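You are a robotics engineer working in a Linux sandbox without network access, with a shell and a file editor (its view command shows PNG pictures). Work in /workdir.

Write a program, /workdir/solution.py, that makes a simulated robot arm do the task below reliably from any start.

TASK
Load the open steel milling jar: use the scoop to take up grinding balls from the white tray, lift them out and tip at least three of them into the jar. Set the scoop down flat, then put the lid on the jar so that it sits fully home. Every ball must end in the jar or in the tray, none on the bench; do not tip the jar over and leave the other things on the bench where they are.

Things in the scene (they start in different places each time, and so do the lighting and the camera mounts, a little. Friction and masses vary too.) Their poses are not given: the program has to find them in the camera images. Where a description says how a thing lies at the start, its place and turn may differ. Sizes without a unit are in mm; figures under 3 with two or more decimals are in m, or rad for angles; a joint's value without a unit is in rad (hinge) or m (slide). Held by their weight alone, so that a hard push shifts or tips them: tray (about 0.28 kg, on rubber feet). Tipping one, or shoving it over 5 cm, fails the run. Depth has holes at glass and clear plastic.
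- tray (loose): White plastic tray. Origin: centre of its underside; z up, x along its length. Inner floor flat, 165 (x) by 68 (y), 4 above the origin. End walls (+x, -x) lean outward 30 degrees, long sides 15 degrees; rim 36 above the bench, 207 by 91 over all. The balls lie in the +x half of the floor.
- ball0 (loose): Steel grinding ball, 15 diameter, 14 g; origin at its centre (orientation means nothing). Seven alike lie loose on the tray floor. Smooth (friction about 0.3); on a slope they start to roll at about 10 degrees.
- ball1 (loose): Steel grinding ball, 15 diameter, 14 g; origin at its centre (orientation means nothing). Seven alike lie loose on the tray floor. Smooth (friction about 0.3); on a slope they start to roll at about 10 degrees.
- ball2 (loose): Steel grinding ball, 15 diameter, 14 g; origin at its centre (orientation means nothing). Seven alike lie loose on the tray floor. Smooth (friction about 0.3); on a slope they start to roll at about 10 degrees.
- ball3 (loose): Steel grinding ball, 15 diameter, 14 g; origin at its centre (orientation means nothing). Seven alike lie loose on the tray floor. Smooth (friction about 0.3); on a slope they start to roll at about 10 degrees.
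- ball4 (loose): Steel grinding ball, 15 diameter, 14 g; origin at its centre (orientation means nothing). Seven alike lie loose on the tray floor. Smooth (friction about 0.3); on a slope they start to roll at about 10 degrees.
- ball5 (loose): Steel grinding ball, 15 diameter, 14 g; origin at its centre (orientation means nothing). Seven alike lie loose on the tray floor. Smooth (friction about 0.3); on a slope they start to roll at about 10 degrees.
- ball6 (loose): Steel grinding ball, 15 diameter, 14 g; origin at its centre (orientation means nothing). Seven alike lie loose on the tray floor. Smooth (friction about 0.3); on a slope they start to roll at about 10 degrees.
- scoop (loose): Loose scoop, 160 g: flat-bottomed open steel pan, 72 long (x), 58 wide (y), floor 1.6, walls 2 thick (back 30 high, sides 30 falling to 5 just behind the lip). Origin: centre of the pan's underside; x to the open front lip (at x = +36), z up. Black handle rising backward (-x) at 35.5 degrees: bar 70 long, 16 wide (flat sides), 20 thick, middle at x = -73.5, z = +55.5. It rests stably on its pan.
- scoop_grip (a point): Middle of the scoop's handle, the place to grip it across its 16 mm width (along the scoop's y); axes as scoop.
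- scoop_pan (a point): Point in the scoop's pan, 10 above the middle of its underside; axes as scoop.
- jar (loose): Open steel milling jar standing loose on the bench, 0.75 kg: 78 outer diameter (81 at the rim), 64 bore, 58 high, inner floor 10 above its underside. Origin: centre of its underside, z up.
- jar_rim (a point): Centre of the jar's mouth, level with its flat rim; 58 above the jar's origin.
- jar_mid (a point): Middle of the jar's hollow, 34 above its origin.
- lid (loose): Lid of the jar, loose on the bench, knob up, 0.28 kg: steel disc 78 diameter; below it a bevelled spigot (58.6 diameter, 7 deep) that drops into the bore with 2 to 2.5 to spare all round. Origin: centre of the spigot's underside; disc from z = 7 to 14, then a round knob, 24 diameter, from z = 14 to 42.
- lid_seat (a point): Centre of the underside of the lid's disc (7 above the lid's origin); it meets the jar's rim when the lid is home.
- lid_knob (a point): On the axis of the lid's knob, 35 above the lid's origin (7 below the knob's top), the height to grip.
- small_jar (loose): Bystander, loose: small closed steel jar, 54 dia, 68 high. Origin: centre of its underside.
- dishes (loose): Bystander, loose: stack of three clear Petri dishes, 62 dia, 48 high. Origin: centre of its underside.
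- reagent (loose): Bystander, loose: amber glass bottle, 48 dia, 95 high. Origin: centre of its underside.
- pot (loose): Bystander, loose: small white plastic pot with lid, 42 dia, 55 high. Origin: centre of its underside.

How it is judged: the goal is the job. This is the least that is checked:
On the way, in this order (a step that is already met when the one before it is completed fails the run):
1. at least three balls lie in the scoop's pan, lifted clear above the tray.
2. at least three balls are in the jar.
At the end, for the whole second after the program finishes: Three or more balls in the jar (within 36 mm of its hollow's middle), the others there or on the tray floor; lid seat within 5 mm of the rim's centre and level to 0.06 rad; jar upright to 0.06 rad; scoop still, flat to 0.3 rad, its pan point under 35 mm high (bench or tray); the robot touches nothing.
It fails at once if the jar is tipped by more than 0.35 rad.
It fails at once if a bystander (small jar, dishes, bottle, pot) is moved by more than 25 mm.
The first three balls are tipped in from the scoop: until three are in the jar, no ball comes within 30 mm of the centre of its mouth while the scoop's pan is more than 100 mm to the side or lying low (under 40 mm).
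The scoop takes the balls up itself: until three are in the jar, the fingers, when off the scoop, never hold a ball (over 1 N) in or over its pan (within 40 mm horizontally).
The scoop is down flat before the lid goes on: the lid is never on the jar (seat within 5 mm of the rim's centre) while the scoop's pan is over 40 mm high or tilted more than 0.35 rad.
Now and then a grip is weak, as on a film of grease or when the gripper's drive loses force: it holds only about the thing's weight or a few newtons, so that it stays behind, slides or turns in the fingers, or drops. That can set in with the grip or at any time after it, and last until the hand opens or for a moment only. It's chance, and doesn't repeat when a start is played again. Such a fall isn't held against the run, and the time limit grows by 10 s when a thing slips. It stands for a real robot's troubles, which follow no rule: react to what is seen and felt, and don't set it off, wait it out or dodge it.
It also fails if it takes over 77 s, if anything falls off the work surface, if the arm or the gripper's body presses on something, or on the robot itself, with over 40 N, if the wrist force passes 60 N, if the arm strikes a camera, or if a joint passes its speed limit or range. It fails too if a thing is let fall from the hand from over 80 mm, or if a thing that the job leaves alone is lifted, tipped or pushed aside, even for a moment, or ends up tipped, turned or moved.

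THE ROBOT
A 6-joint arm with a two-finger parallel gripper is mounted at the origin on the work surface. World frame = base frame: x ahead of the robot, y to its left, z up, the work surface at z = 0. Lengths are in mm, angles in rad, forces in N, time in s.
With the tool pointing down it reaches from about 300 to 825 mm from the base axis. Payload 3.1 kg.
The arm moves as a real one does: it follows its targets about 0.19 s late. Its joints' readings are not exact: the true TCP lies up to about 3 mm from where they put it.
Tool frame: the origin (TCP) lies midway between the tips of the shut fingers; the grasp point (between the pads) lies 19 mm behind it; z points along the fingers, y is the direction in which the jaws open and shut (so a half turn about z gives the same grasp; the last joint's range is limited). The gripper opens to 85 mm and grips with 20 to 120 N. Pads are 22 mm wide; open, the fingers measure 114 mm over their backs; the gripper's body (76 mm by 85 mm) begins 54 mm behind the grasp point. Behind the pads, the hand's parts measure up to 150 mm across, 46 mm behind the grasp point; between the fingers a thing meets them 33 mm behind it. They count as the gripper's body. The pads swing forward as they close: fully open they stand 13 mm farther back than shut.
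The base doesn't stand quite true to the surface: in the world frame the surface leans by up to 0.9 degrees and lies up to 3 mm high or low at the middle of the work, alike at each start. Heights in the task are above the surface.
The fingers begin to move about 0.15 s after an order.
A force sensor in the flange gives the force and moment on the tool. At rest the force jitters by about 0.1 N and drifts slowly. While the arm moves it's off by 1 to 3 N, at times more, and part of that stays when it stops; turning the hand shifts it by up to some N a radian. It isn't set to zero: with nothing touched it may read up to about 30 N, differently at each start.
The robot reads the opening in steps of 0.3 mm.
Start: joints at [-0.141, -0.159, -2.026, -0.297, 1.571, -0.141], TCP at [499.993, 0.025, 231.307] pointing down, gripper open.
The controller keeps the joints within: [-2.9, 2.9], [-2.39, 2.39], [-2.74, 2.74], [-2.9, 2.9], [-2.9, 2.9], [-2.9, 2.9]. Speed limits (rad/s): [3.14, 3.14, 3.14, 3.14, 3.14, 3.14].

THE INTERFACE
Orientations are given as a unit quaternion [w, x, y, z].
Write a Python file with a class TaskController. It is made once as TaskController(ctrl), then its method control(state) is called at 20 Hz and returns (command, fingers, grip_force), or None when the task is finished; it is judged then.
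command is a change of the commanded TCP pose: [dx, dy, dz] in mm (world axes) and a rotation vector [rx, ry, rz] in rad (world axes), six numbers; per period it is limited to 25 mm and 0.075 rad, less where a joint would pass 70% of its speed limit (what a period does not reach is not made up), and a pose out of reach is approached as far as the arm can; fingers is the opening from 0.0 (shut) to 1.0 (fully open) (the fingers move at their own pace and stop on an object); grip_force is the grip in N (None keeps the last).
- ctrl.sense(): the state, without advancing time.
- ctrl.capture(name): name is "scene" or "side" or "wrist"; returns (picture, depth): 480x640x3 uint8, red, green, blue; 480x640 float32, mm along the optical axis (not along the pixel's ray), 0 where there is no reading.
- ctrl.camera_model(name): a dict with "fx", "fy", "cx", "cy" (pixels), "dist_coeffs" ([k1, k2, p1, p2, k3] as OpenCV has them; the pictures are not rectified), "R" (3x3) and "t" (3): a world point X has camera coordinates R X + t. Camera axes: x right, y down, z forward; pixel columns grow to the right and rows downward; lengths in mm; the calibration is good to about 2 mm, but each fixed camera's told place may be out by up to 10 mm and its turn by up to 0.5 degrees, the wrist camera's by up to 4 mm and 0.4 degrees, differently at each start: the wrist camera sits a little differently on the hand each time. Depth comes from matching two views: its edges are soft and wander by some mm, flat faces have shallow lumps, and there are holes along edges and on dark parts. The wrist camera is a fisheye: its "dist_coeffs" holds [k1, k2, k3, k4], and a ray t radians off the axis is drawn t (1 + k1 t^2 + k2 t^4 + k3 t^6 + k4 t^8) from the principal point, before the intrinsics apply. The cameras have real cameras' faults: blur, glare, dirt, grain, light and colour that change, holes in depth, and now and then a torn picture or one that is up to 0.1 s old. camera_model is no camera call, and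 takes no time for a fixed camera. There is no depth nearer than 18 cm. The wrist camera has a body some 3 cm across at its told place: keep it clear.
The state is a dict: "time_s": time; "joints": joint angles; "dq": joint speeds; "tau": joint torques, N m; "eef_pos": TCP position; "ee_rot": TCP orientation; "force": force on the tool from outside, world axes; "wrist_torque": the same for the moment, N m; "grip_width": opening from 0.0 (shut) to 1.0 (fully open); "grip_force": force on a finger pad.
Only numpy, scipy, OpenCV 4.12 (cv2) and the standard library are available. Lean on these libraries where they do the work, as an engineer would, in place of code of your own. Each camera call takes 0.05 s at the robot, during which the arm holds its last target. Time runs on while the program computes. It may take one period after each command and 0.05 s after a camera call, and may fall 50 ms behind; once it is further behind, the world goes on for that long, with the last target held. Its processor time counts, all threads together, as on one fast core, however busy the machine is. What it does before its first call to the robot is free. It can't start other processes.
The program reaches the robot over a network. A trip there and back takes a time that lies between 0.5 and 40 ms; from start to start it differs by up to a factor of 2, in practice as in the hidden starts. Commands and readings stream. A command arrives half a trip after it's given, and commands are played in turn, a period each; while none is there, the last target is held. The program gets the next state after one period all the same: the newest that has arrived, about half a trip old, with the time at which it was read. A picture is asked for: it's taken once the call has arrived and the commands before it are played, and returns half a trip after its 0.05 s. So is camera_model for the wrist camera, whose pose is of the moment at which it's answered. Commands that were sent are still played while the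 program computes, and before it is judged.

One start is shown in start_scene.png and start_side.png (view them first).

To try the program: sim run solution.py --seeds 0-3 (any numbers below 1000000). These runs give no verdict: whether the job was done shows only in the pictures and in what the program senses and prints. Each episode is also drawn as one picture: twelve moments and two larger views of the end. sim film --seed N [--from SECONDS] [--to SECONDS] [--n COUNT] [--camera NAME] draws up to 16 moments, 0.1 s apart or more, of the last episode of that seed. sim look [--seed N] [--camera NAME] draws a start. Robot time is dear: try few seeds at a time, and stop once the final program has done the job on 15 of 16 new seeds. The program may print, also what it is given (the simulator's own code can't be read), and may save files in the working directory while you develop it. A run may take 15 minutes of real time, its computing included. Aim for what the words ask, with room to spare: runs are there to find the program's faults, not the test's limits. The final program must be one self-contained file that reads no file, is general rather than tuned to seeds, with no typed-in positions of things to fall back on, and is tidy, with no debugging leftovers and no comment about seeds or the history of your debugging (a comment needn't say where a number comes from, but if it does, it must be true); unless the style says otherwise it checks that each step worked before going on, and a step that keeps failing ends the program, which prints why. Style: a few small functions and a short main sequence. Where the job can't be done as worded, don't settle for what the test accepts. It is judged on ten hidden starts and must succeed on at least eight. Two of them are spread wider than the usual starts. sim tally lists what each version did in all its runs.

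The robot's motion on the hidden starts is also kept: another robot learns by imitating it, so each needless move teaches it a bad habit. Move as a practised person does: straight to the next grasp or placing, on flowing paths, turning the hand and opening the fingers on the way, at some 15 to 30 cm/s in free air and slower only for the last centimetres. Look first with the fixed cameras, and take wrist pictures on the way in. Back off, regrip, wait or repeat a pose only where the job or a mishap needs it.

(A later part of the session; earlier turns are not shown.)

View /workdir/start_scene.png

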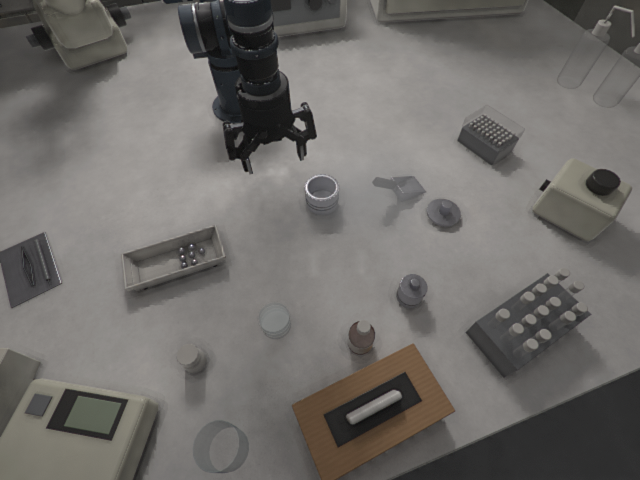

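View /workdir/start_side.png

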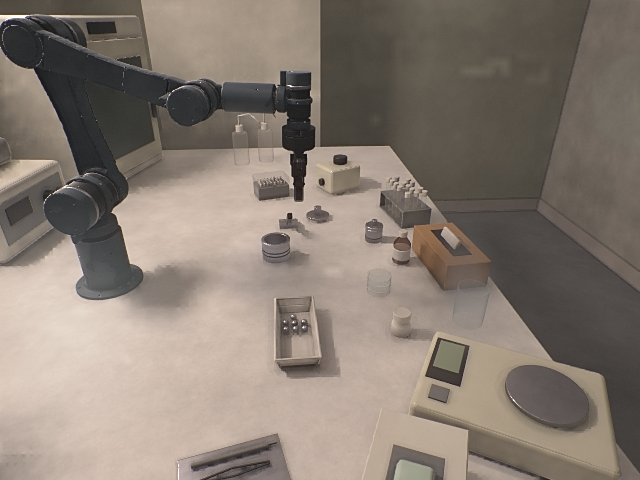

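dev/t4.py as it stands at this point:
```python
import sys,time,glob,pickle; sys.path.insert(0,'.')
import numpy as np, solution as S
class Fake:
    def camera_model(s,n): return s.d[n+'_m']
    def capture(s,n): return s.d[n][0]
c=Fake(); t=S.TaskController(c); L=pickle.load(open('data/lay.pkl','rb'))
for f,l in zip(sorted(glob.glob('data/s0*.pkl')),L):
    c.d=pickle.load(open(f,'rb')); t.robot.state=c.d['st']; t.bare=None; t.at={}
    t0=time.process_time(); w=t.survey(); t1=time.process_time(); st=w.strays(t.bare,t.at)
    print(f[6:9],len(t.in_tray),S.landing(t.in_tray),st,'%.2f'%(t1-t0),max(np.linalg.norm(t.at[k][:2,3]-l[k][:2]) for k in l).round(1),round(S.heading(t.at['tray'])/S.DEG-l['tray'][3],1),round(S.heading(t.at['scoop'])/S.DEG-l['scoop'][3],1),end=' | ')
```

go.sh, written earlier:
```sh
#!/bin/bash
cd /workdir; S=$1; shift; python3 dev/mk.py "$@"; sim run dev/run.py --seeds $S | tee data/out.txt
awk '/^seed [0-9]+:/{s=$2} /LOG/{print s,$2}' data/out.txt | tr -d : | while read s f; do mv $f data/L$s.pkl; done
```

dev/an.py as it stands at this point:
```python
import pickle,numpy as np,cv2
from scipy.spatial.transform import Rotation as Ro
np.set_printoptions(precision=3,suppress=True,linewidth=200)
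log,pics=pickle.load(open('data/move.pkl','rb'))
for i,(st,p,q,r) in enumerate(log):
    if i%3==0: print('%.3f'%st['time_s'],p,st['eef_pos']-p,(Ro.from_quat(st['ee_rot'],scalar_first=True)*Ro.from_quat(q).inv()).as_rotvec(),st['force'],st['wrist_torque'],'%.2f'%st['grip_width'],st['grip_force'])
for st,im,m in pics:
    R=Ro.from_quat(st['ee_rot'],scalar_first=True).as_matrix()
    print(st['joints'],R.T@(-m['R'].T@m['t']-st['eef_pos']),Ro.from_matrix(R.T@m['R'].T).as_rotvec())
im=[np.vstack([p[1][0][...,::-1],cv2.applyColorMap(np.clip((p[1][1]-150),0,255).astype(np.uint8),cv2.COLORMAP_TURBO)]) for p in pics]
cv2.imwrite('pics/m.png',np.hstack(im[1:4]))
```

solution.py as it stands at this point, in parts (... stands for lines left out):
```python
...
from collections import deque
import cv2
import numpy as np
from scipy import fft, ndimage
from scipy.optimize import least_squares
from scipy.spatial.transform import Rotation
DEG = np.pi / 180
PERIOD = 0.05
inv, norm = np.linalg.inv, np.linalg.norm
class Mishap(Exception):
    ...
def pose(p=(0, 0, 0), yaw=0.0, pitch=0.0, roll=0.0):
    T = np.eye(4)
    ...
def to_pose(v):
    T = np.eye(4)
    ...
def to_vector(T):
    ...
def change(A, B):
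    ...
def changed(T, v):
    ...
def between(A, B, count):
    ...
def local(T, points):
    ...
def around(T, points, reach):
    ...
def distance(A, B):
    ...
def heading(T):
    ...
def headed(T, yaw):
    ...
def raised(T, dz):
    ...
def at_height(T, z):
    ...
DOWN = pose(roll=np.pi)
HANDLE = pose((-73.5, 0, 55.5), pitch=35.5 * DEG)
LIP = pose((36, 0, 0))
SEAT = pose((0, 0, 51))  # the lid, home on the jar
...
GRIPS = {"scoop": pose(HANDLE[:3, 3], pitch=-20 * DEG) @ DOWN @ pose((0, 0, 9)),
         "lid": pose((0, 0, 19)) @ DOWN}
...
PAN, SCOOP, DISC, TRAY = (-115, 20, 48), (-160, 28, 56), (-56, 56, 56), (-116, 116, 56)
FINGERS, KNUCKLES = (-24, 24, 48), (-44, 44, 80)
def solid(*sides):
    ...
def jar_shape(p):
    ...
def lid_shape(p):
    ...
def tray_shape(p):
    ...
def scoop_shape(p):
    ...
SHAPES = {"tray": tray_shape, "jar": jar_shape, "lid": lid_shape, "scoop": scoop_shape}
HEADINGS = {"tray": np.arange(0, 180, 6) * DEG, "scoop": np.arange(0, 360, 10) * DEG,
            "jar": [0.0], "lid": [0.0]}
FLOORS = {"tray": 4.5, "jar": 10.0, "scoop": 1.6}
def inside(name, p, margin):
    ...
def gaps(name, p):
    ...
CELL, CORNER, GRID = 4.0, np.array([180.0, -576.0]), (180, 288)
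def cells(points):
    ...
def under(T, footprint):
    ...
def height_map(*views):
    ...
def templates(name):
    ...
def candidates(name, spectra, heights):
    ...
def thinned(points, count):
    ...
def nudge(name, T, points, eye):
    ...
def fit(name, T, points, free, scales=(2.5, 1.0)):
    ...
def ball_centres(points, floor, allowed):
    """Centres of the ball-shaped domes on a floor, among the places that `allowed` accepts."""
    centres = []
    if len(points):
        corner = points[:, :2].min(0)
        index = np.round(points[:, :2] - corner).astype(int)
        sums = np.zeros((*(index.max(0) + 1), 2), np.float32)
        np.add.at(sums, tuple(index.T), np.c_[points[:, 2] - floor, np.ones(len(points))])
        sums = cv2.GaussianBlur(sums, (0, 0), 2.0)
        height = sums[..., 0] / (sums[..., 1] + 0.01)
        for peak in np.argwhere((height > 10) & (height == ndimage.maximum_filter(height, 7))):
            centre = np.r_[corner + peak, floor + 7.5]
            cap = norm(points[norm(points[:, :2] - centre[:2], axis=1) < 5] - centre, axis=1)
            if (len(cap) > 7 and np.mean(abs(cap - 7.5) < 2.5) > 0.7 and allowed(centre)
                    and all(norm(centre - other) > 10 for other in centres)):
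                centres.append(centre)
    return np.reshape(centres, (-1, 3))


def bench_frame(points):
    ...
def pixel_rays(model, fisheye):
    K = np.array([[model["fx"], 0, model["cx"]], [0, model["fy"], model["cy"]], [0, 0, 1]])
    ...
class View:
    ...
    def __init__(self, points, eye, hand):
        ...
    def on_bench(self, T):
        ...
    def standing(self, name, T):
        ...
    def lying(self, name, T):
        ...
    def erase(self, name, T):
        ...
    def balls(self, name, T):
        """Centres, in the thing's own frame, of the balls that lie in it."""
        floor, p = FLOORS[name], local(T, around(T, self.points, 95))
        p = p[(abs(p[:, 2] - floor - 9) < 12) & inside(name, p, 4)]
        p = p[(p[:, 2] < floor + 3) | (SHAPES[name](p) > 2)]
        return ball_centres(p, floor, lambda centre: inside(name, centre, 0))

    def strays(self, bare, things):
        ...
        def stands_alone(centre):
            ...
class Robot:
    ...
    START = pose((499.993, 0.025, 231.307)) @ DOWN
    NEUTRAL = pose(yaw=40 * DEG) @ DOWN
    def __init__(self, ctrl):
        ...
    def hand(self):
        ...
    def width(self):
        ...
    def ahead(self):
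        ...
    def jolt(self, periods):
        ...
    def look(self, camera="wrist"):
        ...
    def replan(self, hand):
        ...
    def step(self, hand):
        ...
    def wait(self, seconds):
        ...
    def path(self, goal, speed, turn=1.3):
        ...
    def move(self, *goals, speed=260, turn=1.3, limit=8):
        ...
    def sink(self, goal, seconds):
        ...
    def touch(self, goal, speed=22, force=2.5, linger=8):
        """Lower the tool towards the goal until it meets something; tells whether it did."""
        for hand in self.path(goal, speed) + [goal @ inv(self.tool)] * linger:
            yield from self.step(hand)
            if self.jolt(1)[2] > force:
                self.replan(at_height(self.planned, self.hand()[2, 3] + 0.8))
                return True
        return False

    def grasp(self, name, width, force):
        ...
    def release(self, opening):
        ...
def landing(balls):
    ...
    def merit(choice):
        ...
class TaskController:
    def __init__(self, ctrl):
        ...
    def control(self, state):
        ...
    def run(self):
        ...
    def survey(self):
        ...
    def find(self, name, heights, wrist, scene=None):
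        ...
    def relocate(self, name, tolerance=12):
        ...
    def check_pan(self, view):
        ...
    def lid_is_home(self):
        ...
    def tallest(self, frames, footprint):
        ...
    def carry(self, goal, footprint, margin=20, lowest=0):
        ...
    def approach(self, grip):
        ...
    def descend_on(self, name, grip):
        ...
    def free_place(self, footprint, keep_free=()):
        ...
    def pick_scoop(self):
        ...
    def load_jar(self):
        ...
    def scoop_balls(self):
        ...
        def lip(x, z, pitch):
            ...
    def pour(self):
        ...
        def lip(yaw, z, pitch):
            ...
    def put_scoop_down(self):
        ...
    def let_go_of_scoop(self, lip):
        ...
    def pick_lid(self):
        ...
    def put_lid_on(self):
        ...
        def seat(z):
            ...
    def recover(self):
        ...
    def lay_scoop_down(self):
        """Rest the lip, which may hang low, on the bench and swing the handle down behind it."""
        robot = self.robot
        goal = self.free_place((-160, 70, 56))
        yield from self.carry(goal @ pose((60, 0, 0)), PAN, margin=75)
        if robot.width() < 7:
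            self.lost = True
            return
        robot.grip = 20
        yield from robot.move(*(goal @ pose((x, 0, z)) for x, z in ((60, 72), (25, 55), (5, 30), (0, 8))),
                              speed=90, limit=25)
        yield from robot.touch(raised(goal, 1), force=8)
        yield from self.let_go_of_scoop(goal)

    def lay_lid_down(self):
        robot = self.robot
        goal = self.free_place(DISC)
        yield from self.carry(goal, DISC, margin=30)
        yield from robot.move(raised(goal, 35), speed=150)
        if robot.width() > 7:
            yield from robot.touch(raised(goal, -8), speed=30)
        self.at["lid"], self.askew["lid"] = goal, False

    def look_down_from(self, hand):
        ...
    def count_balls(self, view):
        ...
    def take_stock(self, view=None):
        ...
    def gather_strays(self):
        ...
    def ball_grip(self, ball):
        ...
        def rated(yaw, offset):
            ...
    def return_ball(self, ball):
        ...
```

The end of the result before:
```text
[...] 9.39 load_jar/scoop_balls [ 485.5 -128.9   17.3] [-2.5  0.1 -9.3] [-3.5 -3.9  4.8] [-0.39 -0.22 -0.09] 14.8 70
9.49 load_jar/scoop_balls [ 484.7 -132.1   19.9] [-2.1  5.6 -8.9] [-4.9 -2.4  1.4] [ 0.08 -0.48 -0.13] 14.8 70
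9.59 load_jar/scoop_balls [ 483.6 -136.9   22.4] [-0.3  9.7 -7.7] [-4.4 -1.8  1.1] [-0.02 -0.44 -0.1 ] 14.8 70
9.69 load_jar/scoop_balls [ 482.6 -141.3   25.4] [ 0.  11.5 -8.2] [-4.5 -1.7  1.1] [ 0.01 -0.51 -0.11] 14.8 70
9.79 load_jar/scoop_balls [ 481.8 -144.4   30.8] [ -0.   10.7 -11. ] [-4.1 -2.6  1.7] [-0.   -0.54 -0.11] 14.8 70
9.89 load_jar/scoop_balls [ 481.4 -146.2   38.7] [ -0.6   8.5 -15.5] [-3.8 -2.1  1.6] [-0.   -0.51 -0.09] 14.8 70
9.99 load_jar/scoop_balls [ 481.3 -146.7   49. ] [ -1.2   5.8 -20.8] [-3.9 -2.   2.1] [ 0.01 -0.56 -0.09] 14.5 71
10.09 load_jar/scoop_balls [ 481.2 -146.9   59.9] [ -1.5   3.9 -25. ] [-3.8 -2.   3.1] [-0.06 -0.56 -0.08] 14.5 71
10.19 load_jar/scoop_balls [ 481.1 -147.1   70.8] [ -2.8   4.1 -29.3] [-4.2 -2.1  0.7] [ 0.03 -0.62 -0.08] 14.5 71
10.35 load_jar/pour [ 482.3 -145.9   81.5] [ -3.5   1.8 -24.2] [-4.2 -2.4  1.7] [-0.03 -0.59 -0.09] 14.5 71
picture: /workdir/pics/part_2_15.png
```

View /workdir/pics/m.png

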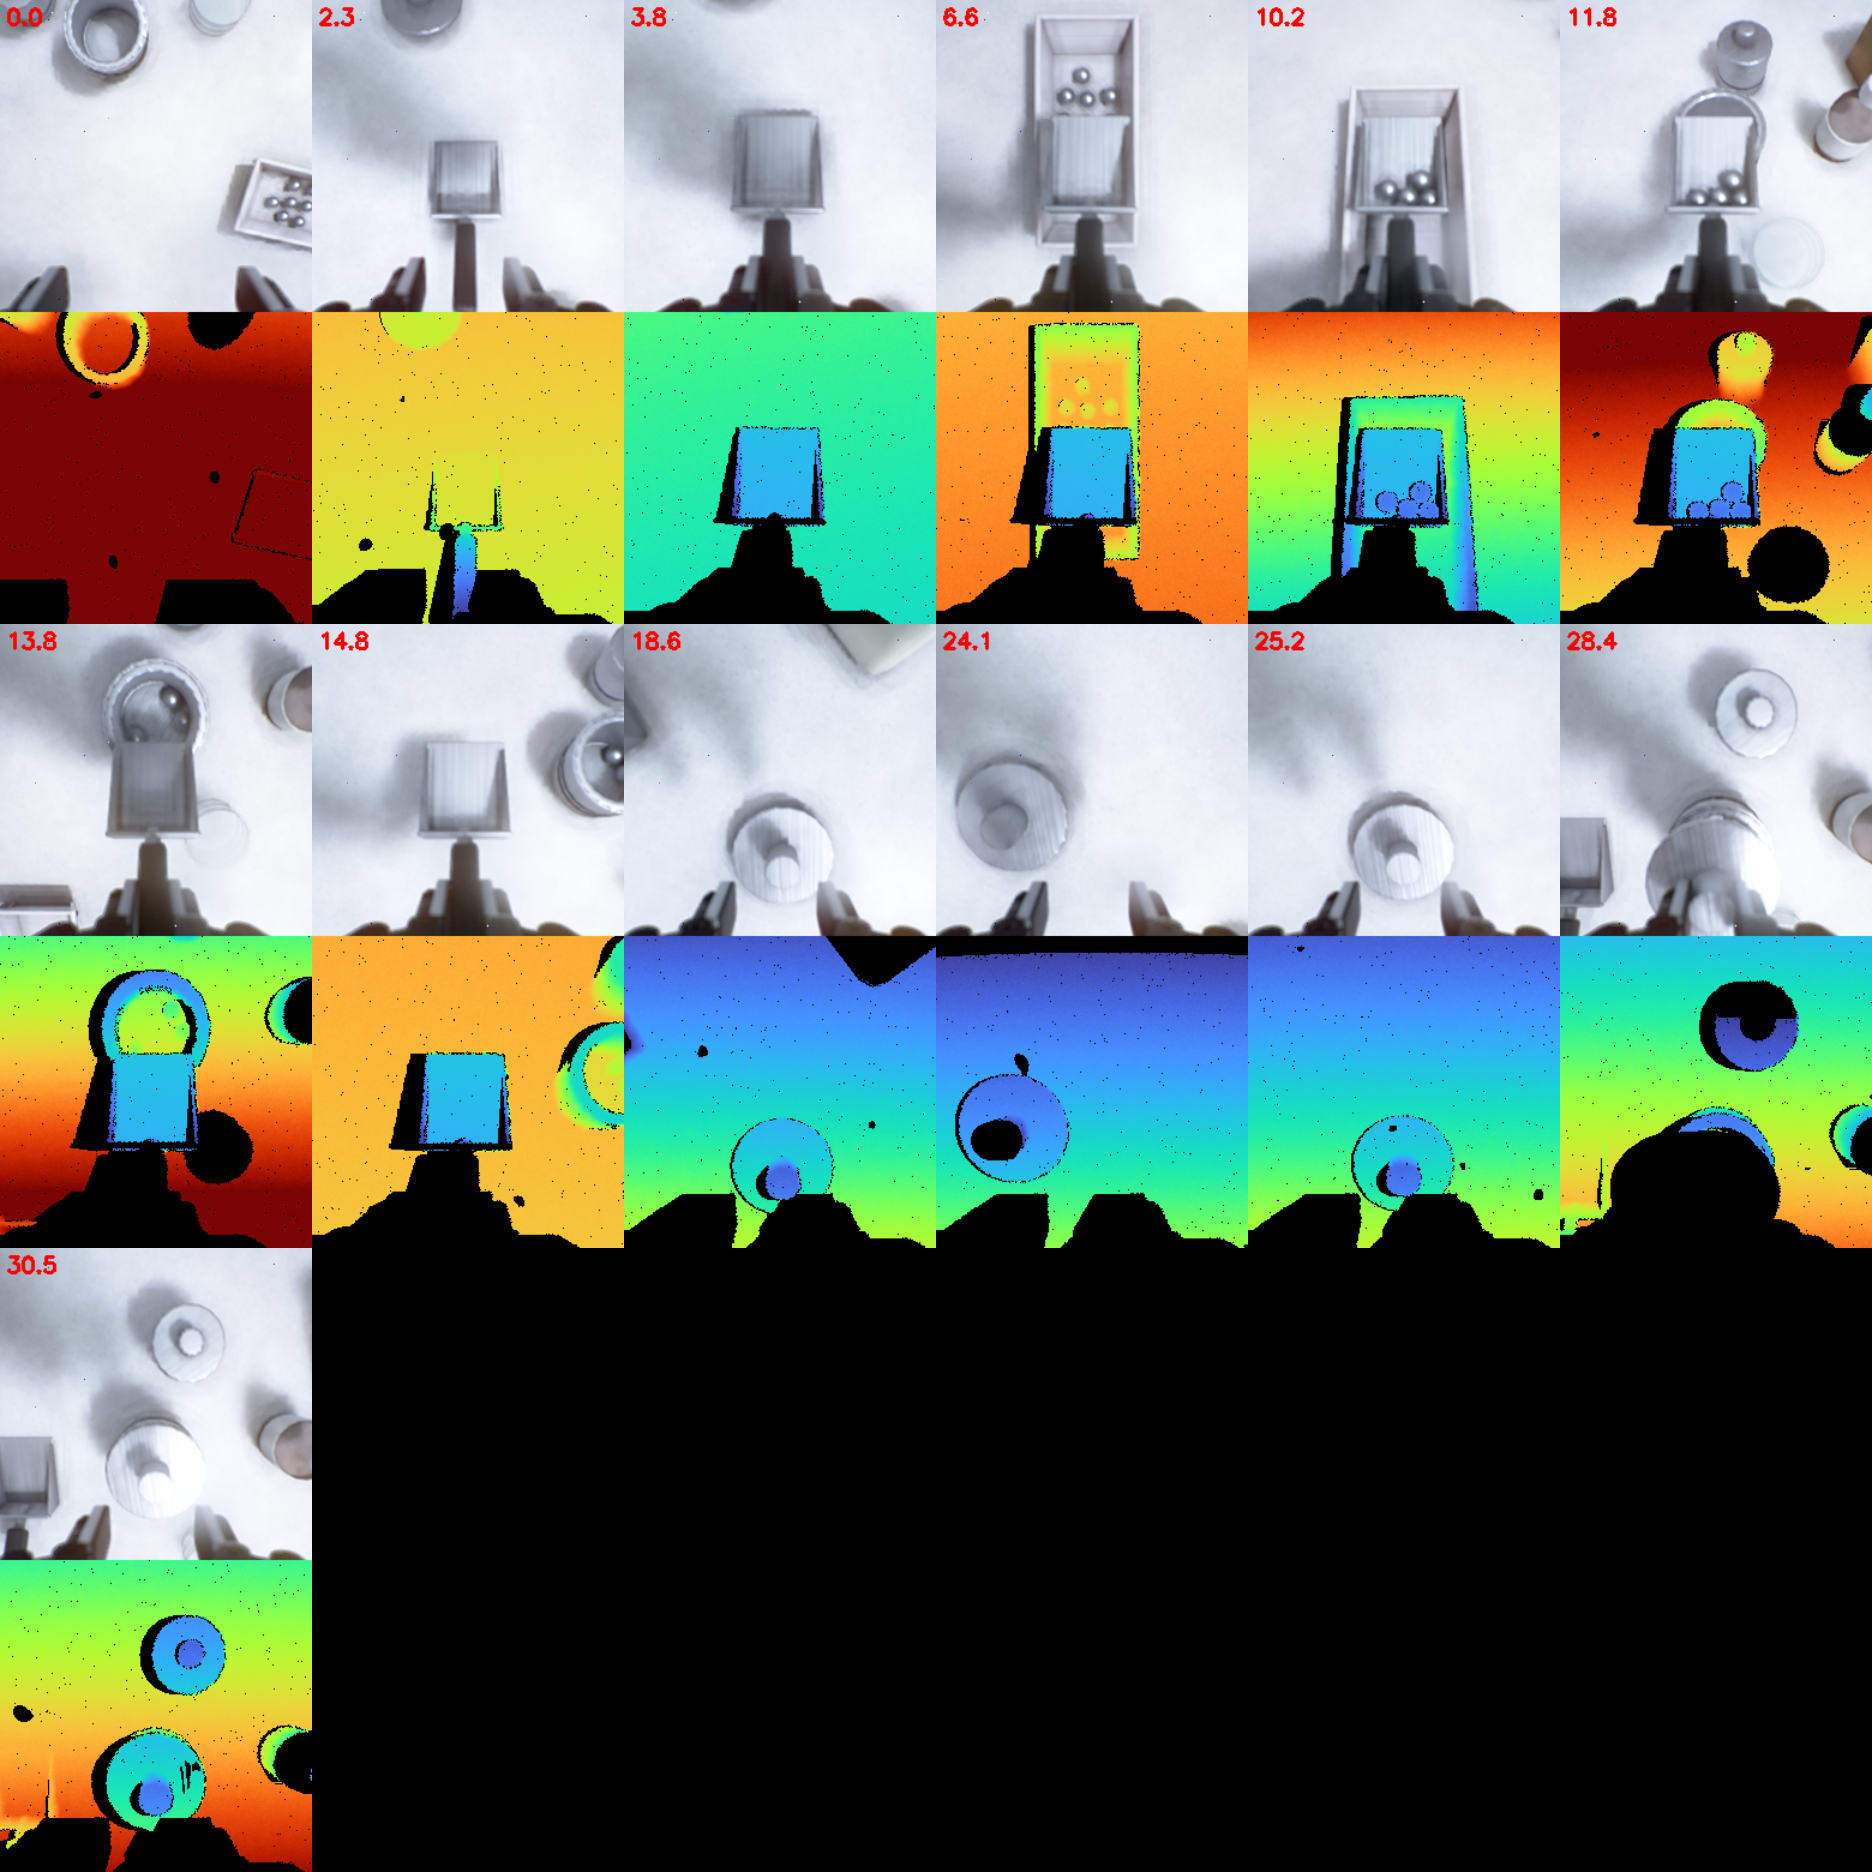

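```bash
cd /workdir; cat > dev/t7.py <<'E'
import sys,pickle,glob,time; sys.path.insert(0,'.')
import numpy as np, solution as S
class Fake:
    def camera_model(s,n): return s.m
    def capture(s,n): return s.r
for f in sorted(glob.glob('data/L*.pkl')):
    log,pics,at=pickle.load(open(f,'rb')); c=Fake(); r=S.Robot(c); o=''; T0=np.array([l[0]['time_s'] for l in log])
    for st,n,c.r,c.m in pics:
        if n!='wrist': continue
        r.state=st; v=r.look(); l=log[max(np.searchsorted(T0,st['time_s'])-1,0)]
        if 'load_jar' in l[3]:
            T,_=S.fit('scoop',v.hand@l[2]@S.inv(S.LIP),v.things,[1,2]); o+=' p%d'%len(v.balls('scoop',T))
            if 'pour' in l[3]: J,q=v.standing('jar',at['jar']); o+='/j%d'%len(v.balls('jar',J))
    print(f,o)
E
python3 dev/t7.py; python3 - <<'E'
s=open('solution.py').read()
def rep(a,b):
    global s
    assert s.count(a)==1,(s.count(a),a); s=s.replace(a,b)
rep('''            centre = np.r_[corner + peak, floor + 7.5]
            cap = norm(points[norm(points[:, :2] - centre[:2], axis=1) < 5] - centre, axis=1)
            if (len(cap) > 7 and np.mean(abs(cap - 7.5) < 2.5) > 0.7 and allowed(centre)
                    and all(norm(centre - other) > 10 for other in centres)):
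                centres.append(centre)
''','''            trials = np.r_[corner + peak, floor + 7.5] + np.mgrid[-4:5, -4:5, 0:1].reshape(3, -1).T
            rays = points[norm(points[:, :2] - corner - peak, axis=1) < 11] - trials[:, None]
            over = norm(rays[..., :2], axis=2) < 5.5
            on = over & (abs(norm(rays, axis=2) - 7.5) < 2)
            best = (2 * on.sum(1) - over.sum(1)).argmax()
            if (on[best].sum() > max(10, 0.75 * over[best].sum()) and allowed(trials[best])
                    and all(norm(trials[best] - other) > 11 for other in centres)):
                centres.append(trials[best])
''')
rep("self.hand()[2, 3] + 0.8","self.hand()[2, 3] + 1.1")
rep('''goal @ pose((60, 0, 0)), PAN, margin=75)
        if robot.width() < 7:
            self.lost = True
            return
''','''goal @ pose((70, 0, 0)), PAN, margin=90)
        if robot.width() < 7:
            self.lost = True
            return
''')
rep("((60, 72), (25, 55), (5, 30), (0, 8))","((70, 90), (30, 70), (8, 40), (0, 8))")
rep("free_place((-160, 70, 56))","free_place((-160, 80, 56))")
rep('''        yield from robot.move(raised(goal, 35), speed=150)
        if robot.width() > 7:
            yield from robot.touch(raised(goal, -8), speed=30)
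        self.at["lid"], self.askew["lid"] = goal, False
''','''        yield from robot.move(raised(goal, 45), speed=150)
        if robot.width() > 7:
            yield from robot.touch(raised(goal, -8), speed=35)
        self.at["lid"], self.askew["lid"] = goal, False
''')
open('solution.py','w').write(s)
E
echo; python3 dev/t7.py; python3 dev/t4.py | tr '|' '\n' | awk '{printf "%s%s%s%s ",$2,$3,$4,$5}'
```

```text
data/L0.pkl  p0 p6 p5/j0 p0/j5
data/L1.pkl  p0 p5 p5/j0 p0/j5
data/L10.pkl  p0 p5 p0 p5 p5/j0 p0/j5
data/L11.pkl  p0 p5 p4/j0 p0/j6
data/L13.pkl  p0 p5 p5/j0 p0/j4
data/L15.pkl  p0 p3 p3/j0 p0/j3
data/L16.pkl  p0 p5 p5/j0 p0/j4
data/L2.pkl  p0 p6 p5/j0 p0/j5
data/L28.pkl  p0 p5 p5/j0 p0/j3
data/L3.pkl 
data/L31.pkl  p0 p4 p4/j0 p0/j3
data/L4.pkl  p0 p5 p4/j0 p0/j2 p0 p2 p2/j0 p0/j4
data/L5.pkl  p0 p5 p5/j0 p0/j4
data/L9.pkl  p0 p5 p5/j0 p0/j5

data/L0.pkl  p0 p6 p6/j0 p0/j5
data/L1.pkl  p0 p6 p6/j0 p0/j5
data/L10.pkl  p0 p6 p0 p5 p5/j0 p0/j4
data/L11.pkl  p0 p5 p4/j0 p0/j6
data/L13.pkl  p0 p5 p5/j0 p0/j3
data/L15.pkl  p0 p4 p4/j0 p0/j3
data/L16.pkl  p0 p5 p5/j0 p0/j5
data/L2.pkl  p0 p6 p3/j0 p0/j5
data/L28.pkl  p0 p5 p5/j0 p0/j4
data/L3.pkl 
data/L31.pkl  p1 p4 p4/j1 p1/j4
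data/L4.pkl  p0 p5 p5/j0 p0/j3 p0 p2 p2/j0 p0/j4
data/L5.pkl  p0 p5 p5/j0 p0/j5
data/L9.pkl  p0 p5 p5/j0 p0/j4
7(-4,6)[] 7(-4,6)[] 7(-4,6)[] 7(-4,6)[] 7(-4,6)[] 7(-4,6)[] 7(-4,6)[] 7(-4,6)[] 7(-45,38)[] 6(-4,6)[] 7(-4,6)[] 7(-4,6)[] 7(-4,6)[] 7(-4,6)[] 7(-4,6)[] 7(-4,6)[] 6(-4,6)[] 6(-4,6)[] 6(-4,6)[] 7(-4,6)[] 7(-4,6)[] 7(-4,6)[] 7(-4,6)[] 7(-4,6)[] 7(-4,6)[] 6(-4,6)[] 6(-4,6)[] 7(-4,6)[] 7(-4,6)[] 7(-4,6)[] 7(-4,6)[] 7(-4,6)[]
```

```bash
cd /workdir; python3 - <<'E'
s=open('solution.py').read()
i=s.index("            trials = np.r_"); j=s.index("    return np.reshape(centres")
s=s[:i]+'''            centre = np.r_[corner + peak, floor + 7.5]
            cap = norm(points[norm(points[:, :2] - centre[:2], axis=1) < 5] - centre, axis=1)
            if (len(cap) > 7 and np.mean(abs(cap - 7.5) < 2.5) > 0.7 and allowed(centre)
                    and all(norm(centre - other) > 10 for other in centres)):
                centres.append(centre)
'''+s[j:]
open('solution.py','w').write(s)
E
cat > dev/t8.py <<'E'
import sys,pickle,glob,time,cv2; sys.path.insert(0,'.')
import numpy as np, solution as S
class Fake:
    def camera_model(s,n): return s.m
    def capture(s,n): return s.r
ims=[]
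for f in sorted(glob.glob('data/L*.pkl')):
    log,pics,at=pickle.load(open(f,'rb')); c=Fake(); r=S.Robot(c); T0=np.array([l[0]['time_s'] for l in log])
    for st,n,c.r,c.m in pics:
        if n!='wrist': continue
        r.state=st; v=r.look(); l=log[max(np.searchsorted(T0,st['time_s'])-1,0)]
        if 'load_jar' in l[3]:
            T,_=S.fit('scoop',v.hand@l[2]@S.inv(S.LIP),v.things,[1,2]); b=v.balls('scoop',T)
            if not len(b): continue
            p=S.local(T,S.around(T,v.points,70)); p=p[(p[:,2]>-3)&(abs(p[:,0])<39)&(abs(p[:,1])<32)]
            g=np.zeros((320,260,3),np.uint8); col=cv2.applyColorMap(np.clip(p[:,2]*10,0,255).astype(np.uint8)[:,None],cv2.COLORMAP_TURBO)[:,0]
            for q,k in zip(p,col): cv2.circle(g,(int(130-q[1]*4),int(160-q[0]*4)),1,k.tolist(),-1)
            for q in b: cv2.circle(g,(int(130-q[1]*4),int(160-q[0]*4)),30,(255,255,255),1)
            cv2.putText(g,f[5:8]+' %d'%len(b),(40,40),0,.7,(255,255,255),2); ims.append(g)
while len(ims)%7: ims.append(ims[0]*0)
cv2.imwrite('pics/m.png',np.vstack([np.hstack(ims[i:i+7]) for i in range(0,len(ims),7)]))
E
python3 dev/t8.py
```

View /workdir/pics/m.png

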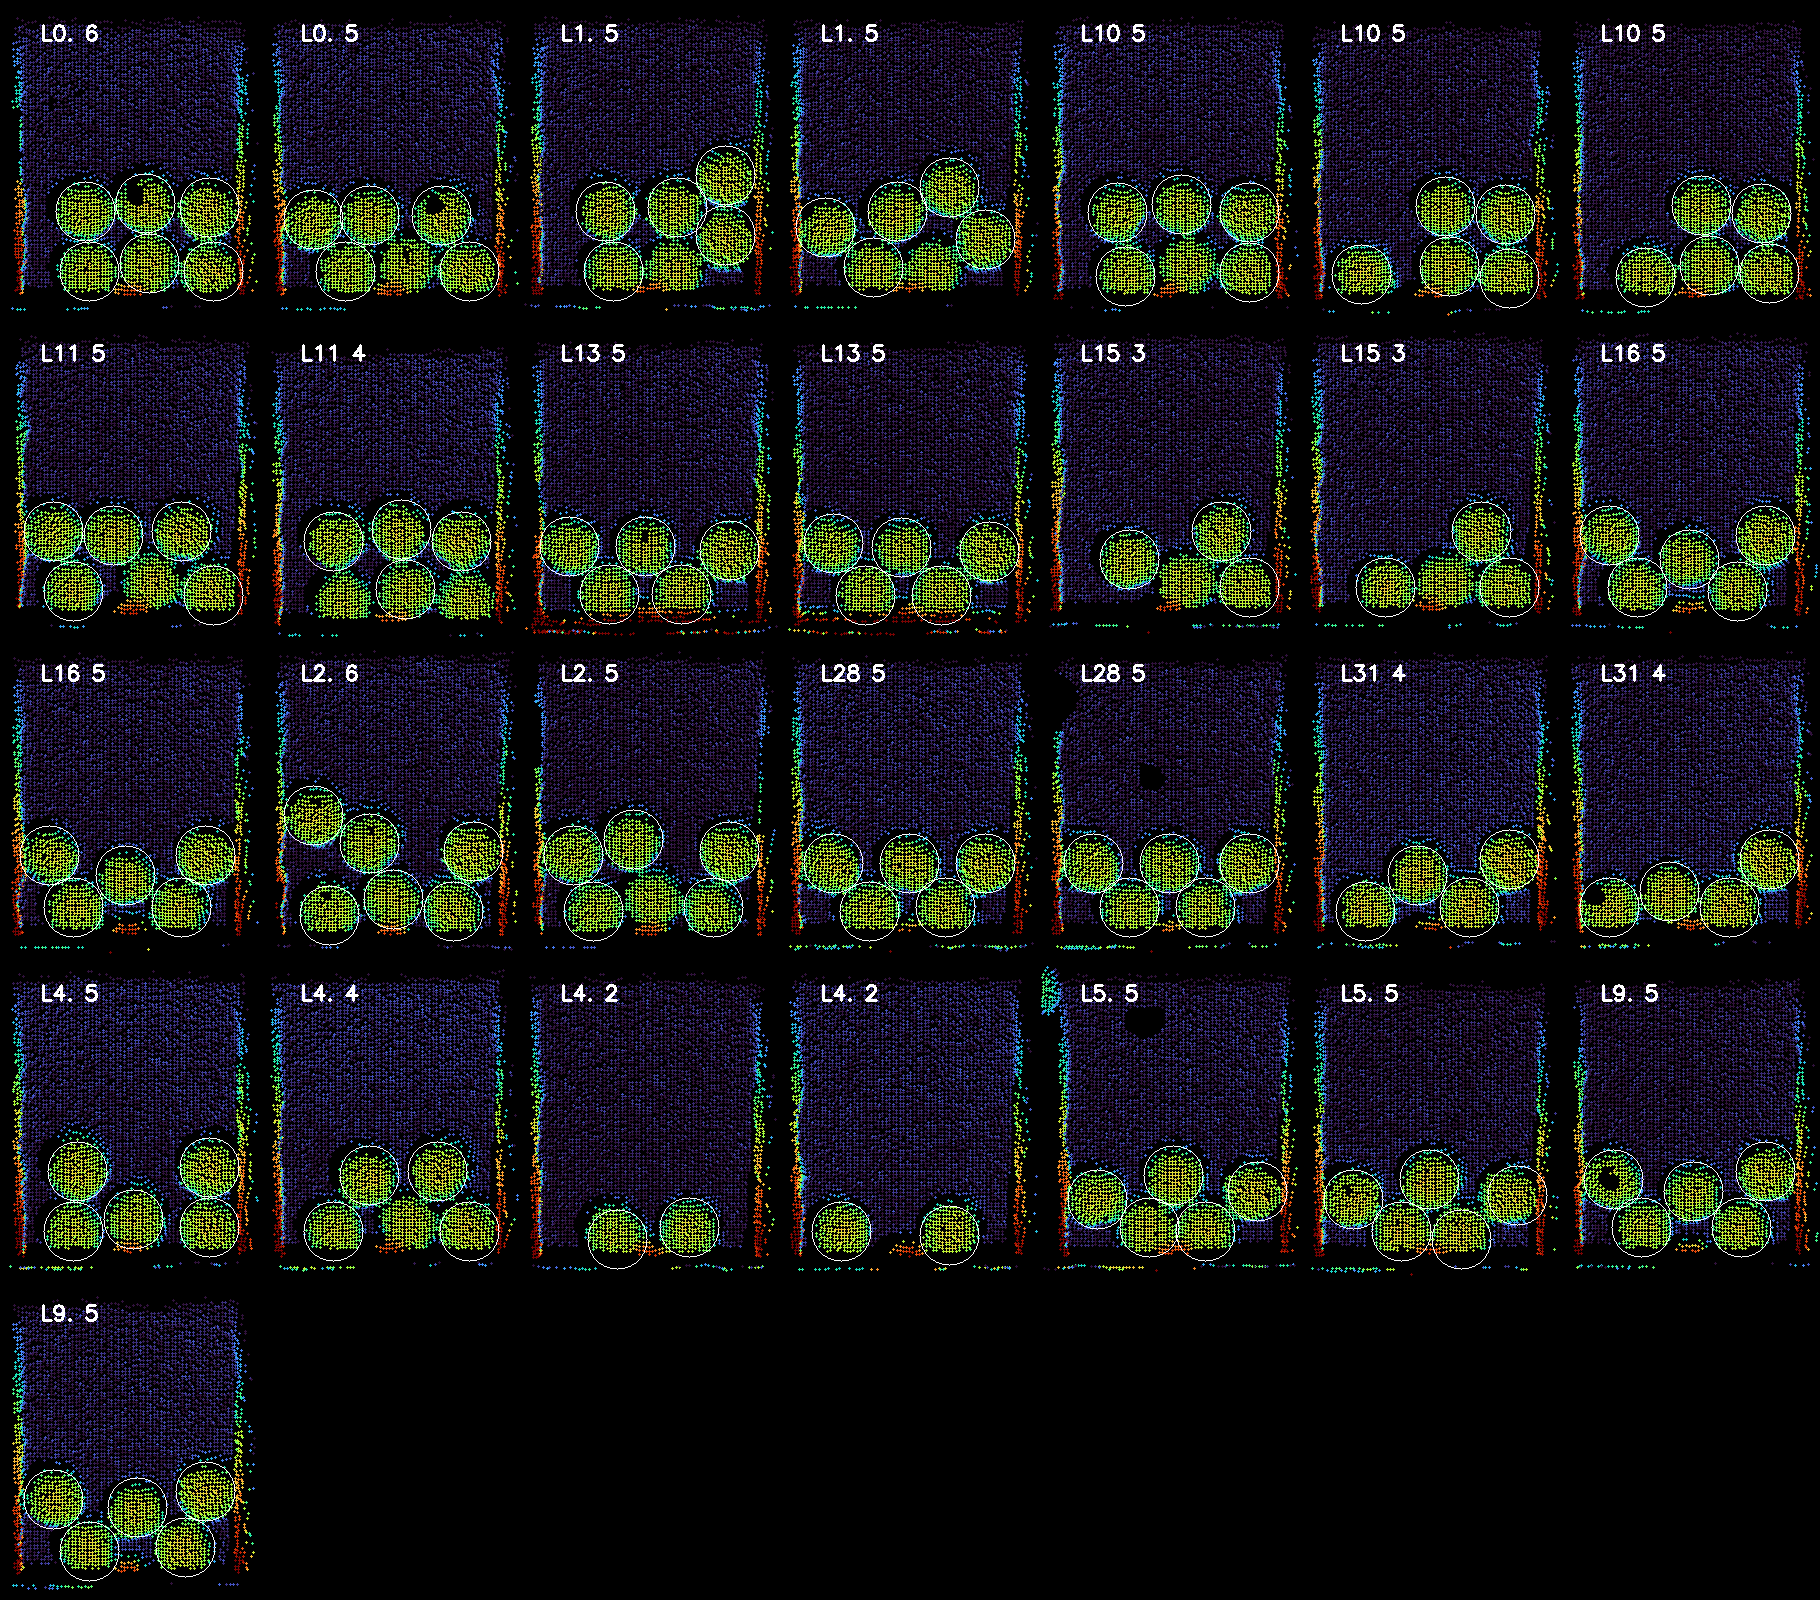

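```bash
cd /workdir; sed -i 's/p = p\[(abs(p\[:, 2\] - floor - 9) < 12) & inside/p = p[(abs(p[:, 2] - floor - 7) < 9.5) \& inside/; s/(sums\[..., 1\] + 0.01)/(sums[..., 1] + 0.02)/' solution.py; python3 dev/t7.py; python3 dev/t4.py | tr '|' '\n' | awk '{printf "%s%s%s%s ",$2,$3,$4,$5}'; echo;  dev/go.sh 17,21,22,29
```

```text
data/L0.pkl  p0 p6 p5/j0 p0/j5
data/L1.pkl  p0 p5 p5/j0 p0/j5
data/L10.pkl  p0 p6 p0 p5 p5/j0 p0/j5
data/L11.pkl  p0 p6 p4/j0 p0/j5
data/L13.pkl  p0 p5 p5/j0 p0/j4
data/L15.pkl  p0 p3 p3/j0 p0/j3
data/L16.pkl  p0 p5 p5/j0 p0/j5
data/L2.pkl  p0 p6 p6/j0 p0/j5
data/L28.pkl  p0 p5 p5/j0 p0/j4
data/L3.pkl 
data/L31.pkl  p0 p4 p4/j0 p0/j4
data/L4.pkl  p0 p5 p4/j0 p0/j2 p0 p2 p2/j0 p0/j4
data/L5.pkl  p0 p5 p5/j0 p0/j5
data/L9.pkl  p0 p5 p5/j0 p0/j5
7(-4,6)[] 7(-4,6)[] 7(-4,6)[] 7(-4,6)[] 7(-4,6)[] 7(-4,6)[] 7(-4,6)[] 7(-4,6)[] 7(-4,6)[] 7(-4,6)[] 7(-4,6)[] 7(-4,6)[] 7(-4,6)[] 7(-4,6)[] 7(-4,6)[] 7(-4,6)[] 7(-4,6)[] 7(-4,6)[] 7(-4,6)[] 7(-4,6)[] 7(-4,6)[] 7(-4,6)[] 7(-4,6)[] 7(-4,6)[] 7(-4,6)[] 7(-4,6)[] 7(-4,6)[] 7(-4,6)[] 7(-4,6)[] 7(-4,6)[] 7(-4,6)[] 7(-4,6)[]  
seed 17: stopped at 68.76 s: the program stopped with an error, or used up its computing time (68.76 s, 0.46 s of it while the program computed)
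  peaks (forces smoothed over 0.04 s; joint_speed as a share of its limit): {'wrist_N': 13.74, 'joint_speed': 0.57}
  printed:
    Traceback (most recent call last):
      File "/workdir/dev/run.py", line 941, in control
        f='/workdir/data/r%d.pkl'%os.getpid(); pickle.dump((s.log,s.pics,s.at),open(f,'wb')); print('LOG',f)
                                               ~~~~~~~~~~~^^^^^^^^^^^^^^^^^^^^^^^^^^^^^^^^^^
    OSError: [Errno 27] File too large
    At 29.4 s the scoop kept taking up too few balls.
      found lid False [487.14 333.26   1.71  -0.01  -0.    -0.  ]
      found scoop False [ 557.97 -219.43    8.11   -0.01    0.01    1.49]
      count 5 0 0 [[574.0, -79.0, 8.0], [612.0, -39.0, 8.0]]
      count 4 3 0 []
    Done: 3 balls counted into the jar, lid home.
     scoop[-2, 4, 1] tray[-4, -2, -1] pan0 pan2 tray[0, 0, 0] tray[-1, -9, -1] pan0 pan1 tray[0, 8, 1] tray[0, 2, 0] pan0 pan1 tray[0, 0, 0] tray[0, -7, -1] pan0 pan1 scoop[-3, -1, -1] tray[-4, -3, -1] pan0 pan3 jar[-3, -1, 0] pan3 jar[1, 3, 0] pan0 pan0 lid[-2, 2, 1] jar[1, -3, 0]x2
    lid off [ 1.9  -0.23 -0.15  0.   -0.  ]
seed 21: ran (25.54 s, 0.23 s of it while the program computed)
  peaks (forces smoothed over 0.04 s; joint_speed as a share of its limit): {'wrist_N': 11.53, 'joint_speed': 0.32}
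  printed:
    Done: 5 balls counted into the jar, lid home.
     scoop[1, 2, 1] tray[-2, 0, -1] pan0 pan5 jar[-1, 1, 0] pan5 jar[0, 2, 0] pan0 pan0 lid[0, 4, 2] jar[1, 1, 0]
    lid off [ 1.36 -0.25  0.05 -0.   -0.  ]
    LOG /workdir/data/r7480.pkl
seed 22: ran (23.88 s, 0.27 s of it while the program computed)
  peaks (forces smoothed over 0.04 s; joint_speed as a share of its limit): {'wrist_N': 7.18, 'joint_speed': 0.32}
  printed:
    Done: 3 balls counted into the jar, lid home.
     scoop[4, 2, -1] tray[-2, -4, -1] pan0 pan3 jar[1, -1, -2] pan3 jar[0, 2, 1] pan0 pan0 lid[1, 2, 0] jar[0, 1, -1]
    lid off [ 1.11 -0.04 -0.54 -0.   -0.01]
    LOG /workdir/data/r7484.pkl
seed 29: ran (23.26 s, 0.28 s of it while the program computed)
  peaks (forces smoothed over 0.04 s; joint_speed as a share of its limit): {'wrist_N': 8.17, 'joint_speed': 0.32}
  printed:
    Done: 6 balls counted into the jar, lid home.
     scoop[5, 0, 0] tray[0, -4, -2] pan0 pan6 jar[0, -3, -2] pan6 jar[0, 2, 2] pan0 pan0 lid[2, -2, -1] jar[1, 0, 0]
    lid off [ 1.03 -0.05 -0.12 -0.    0.  ]
    LOG /workdir/data/r7483.pkl
seed 17 drawn, picture: /workdir/pics/film_54_17.png
seed 21 drawn, picture: /workdir/pics/film_54_21.png
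seed 22 drawn, picture: /workdir/pics/film_54_22.png
seed 29 drawn, picture: /workdir/pics/film_54_29.png
4 run
mv: cannot stat 'pickle.dump((s.log,s.pics,s.at),open(f,'\''wb'\''));': No such file or directory
```

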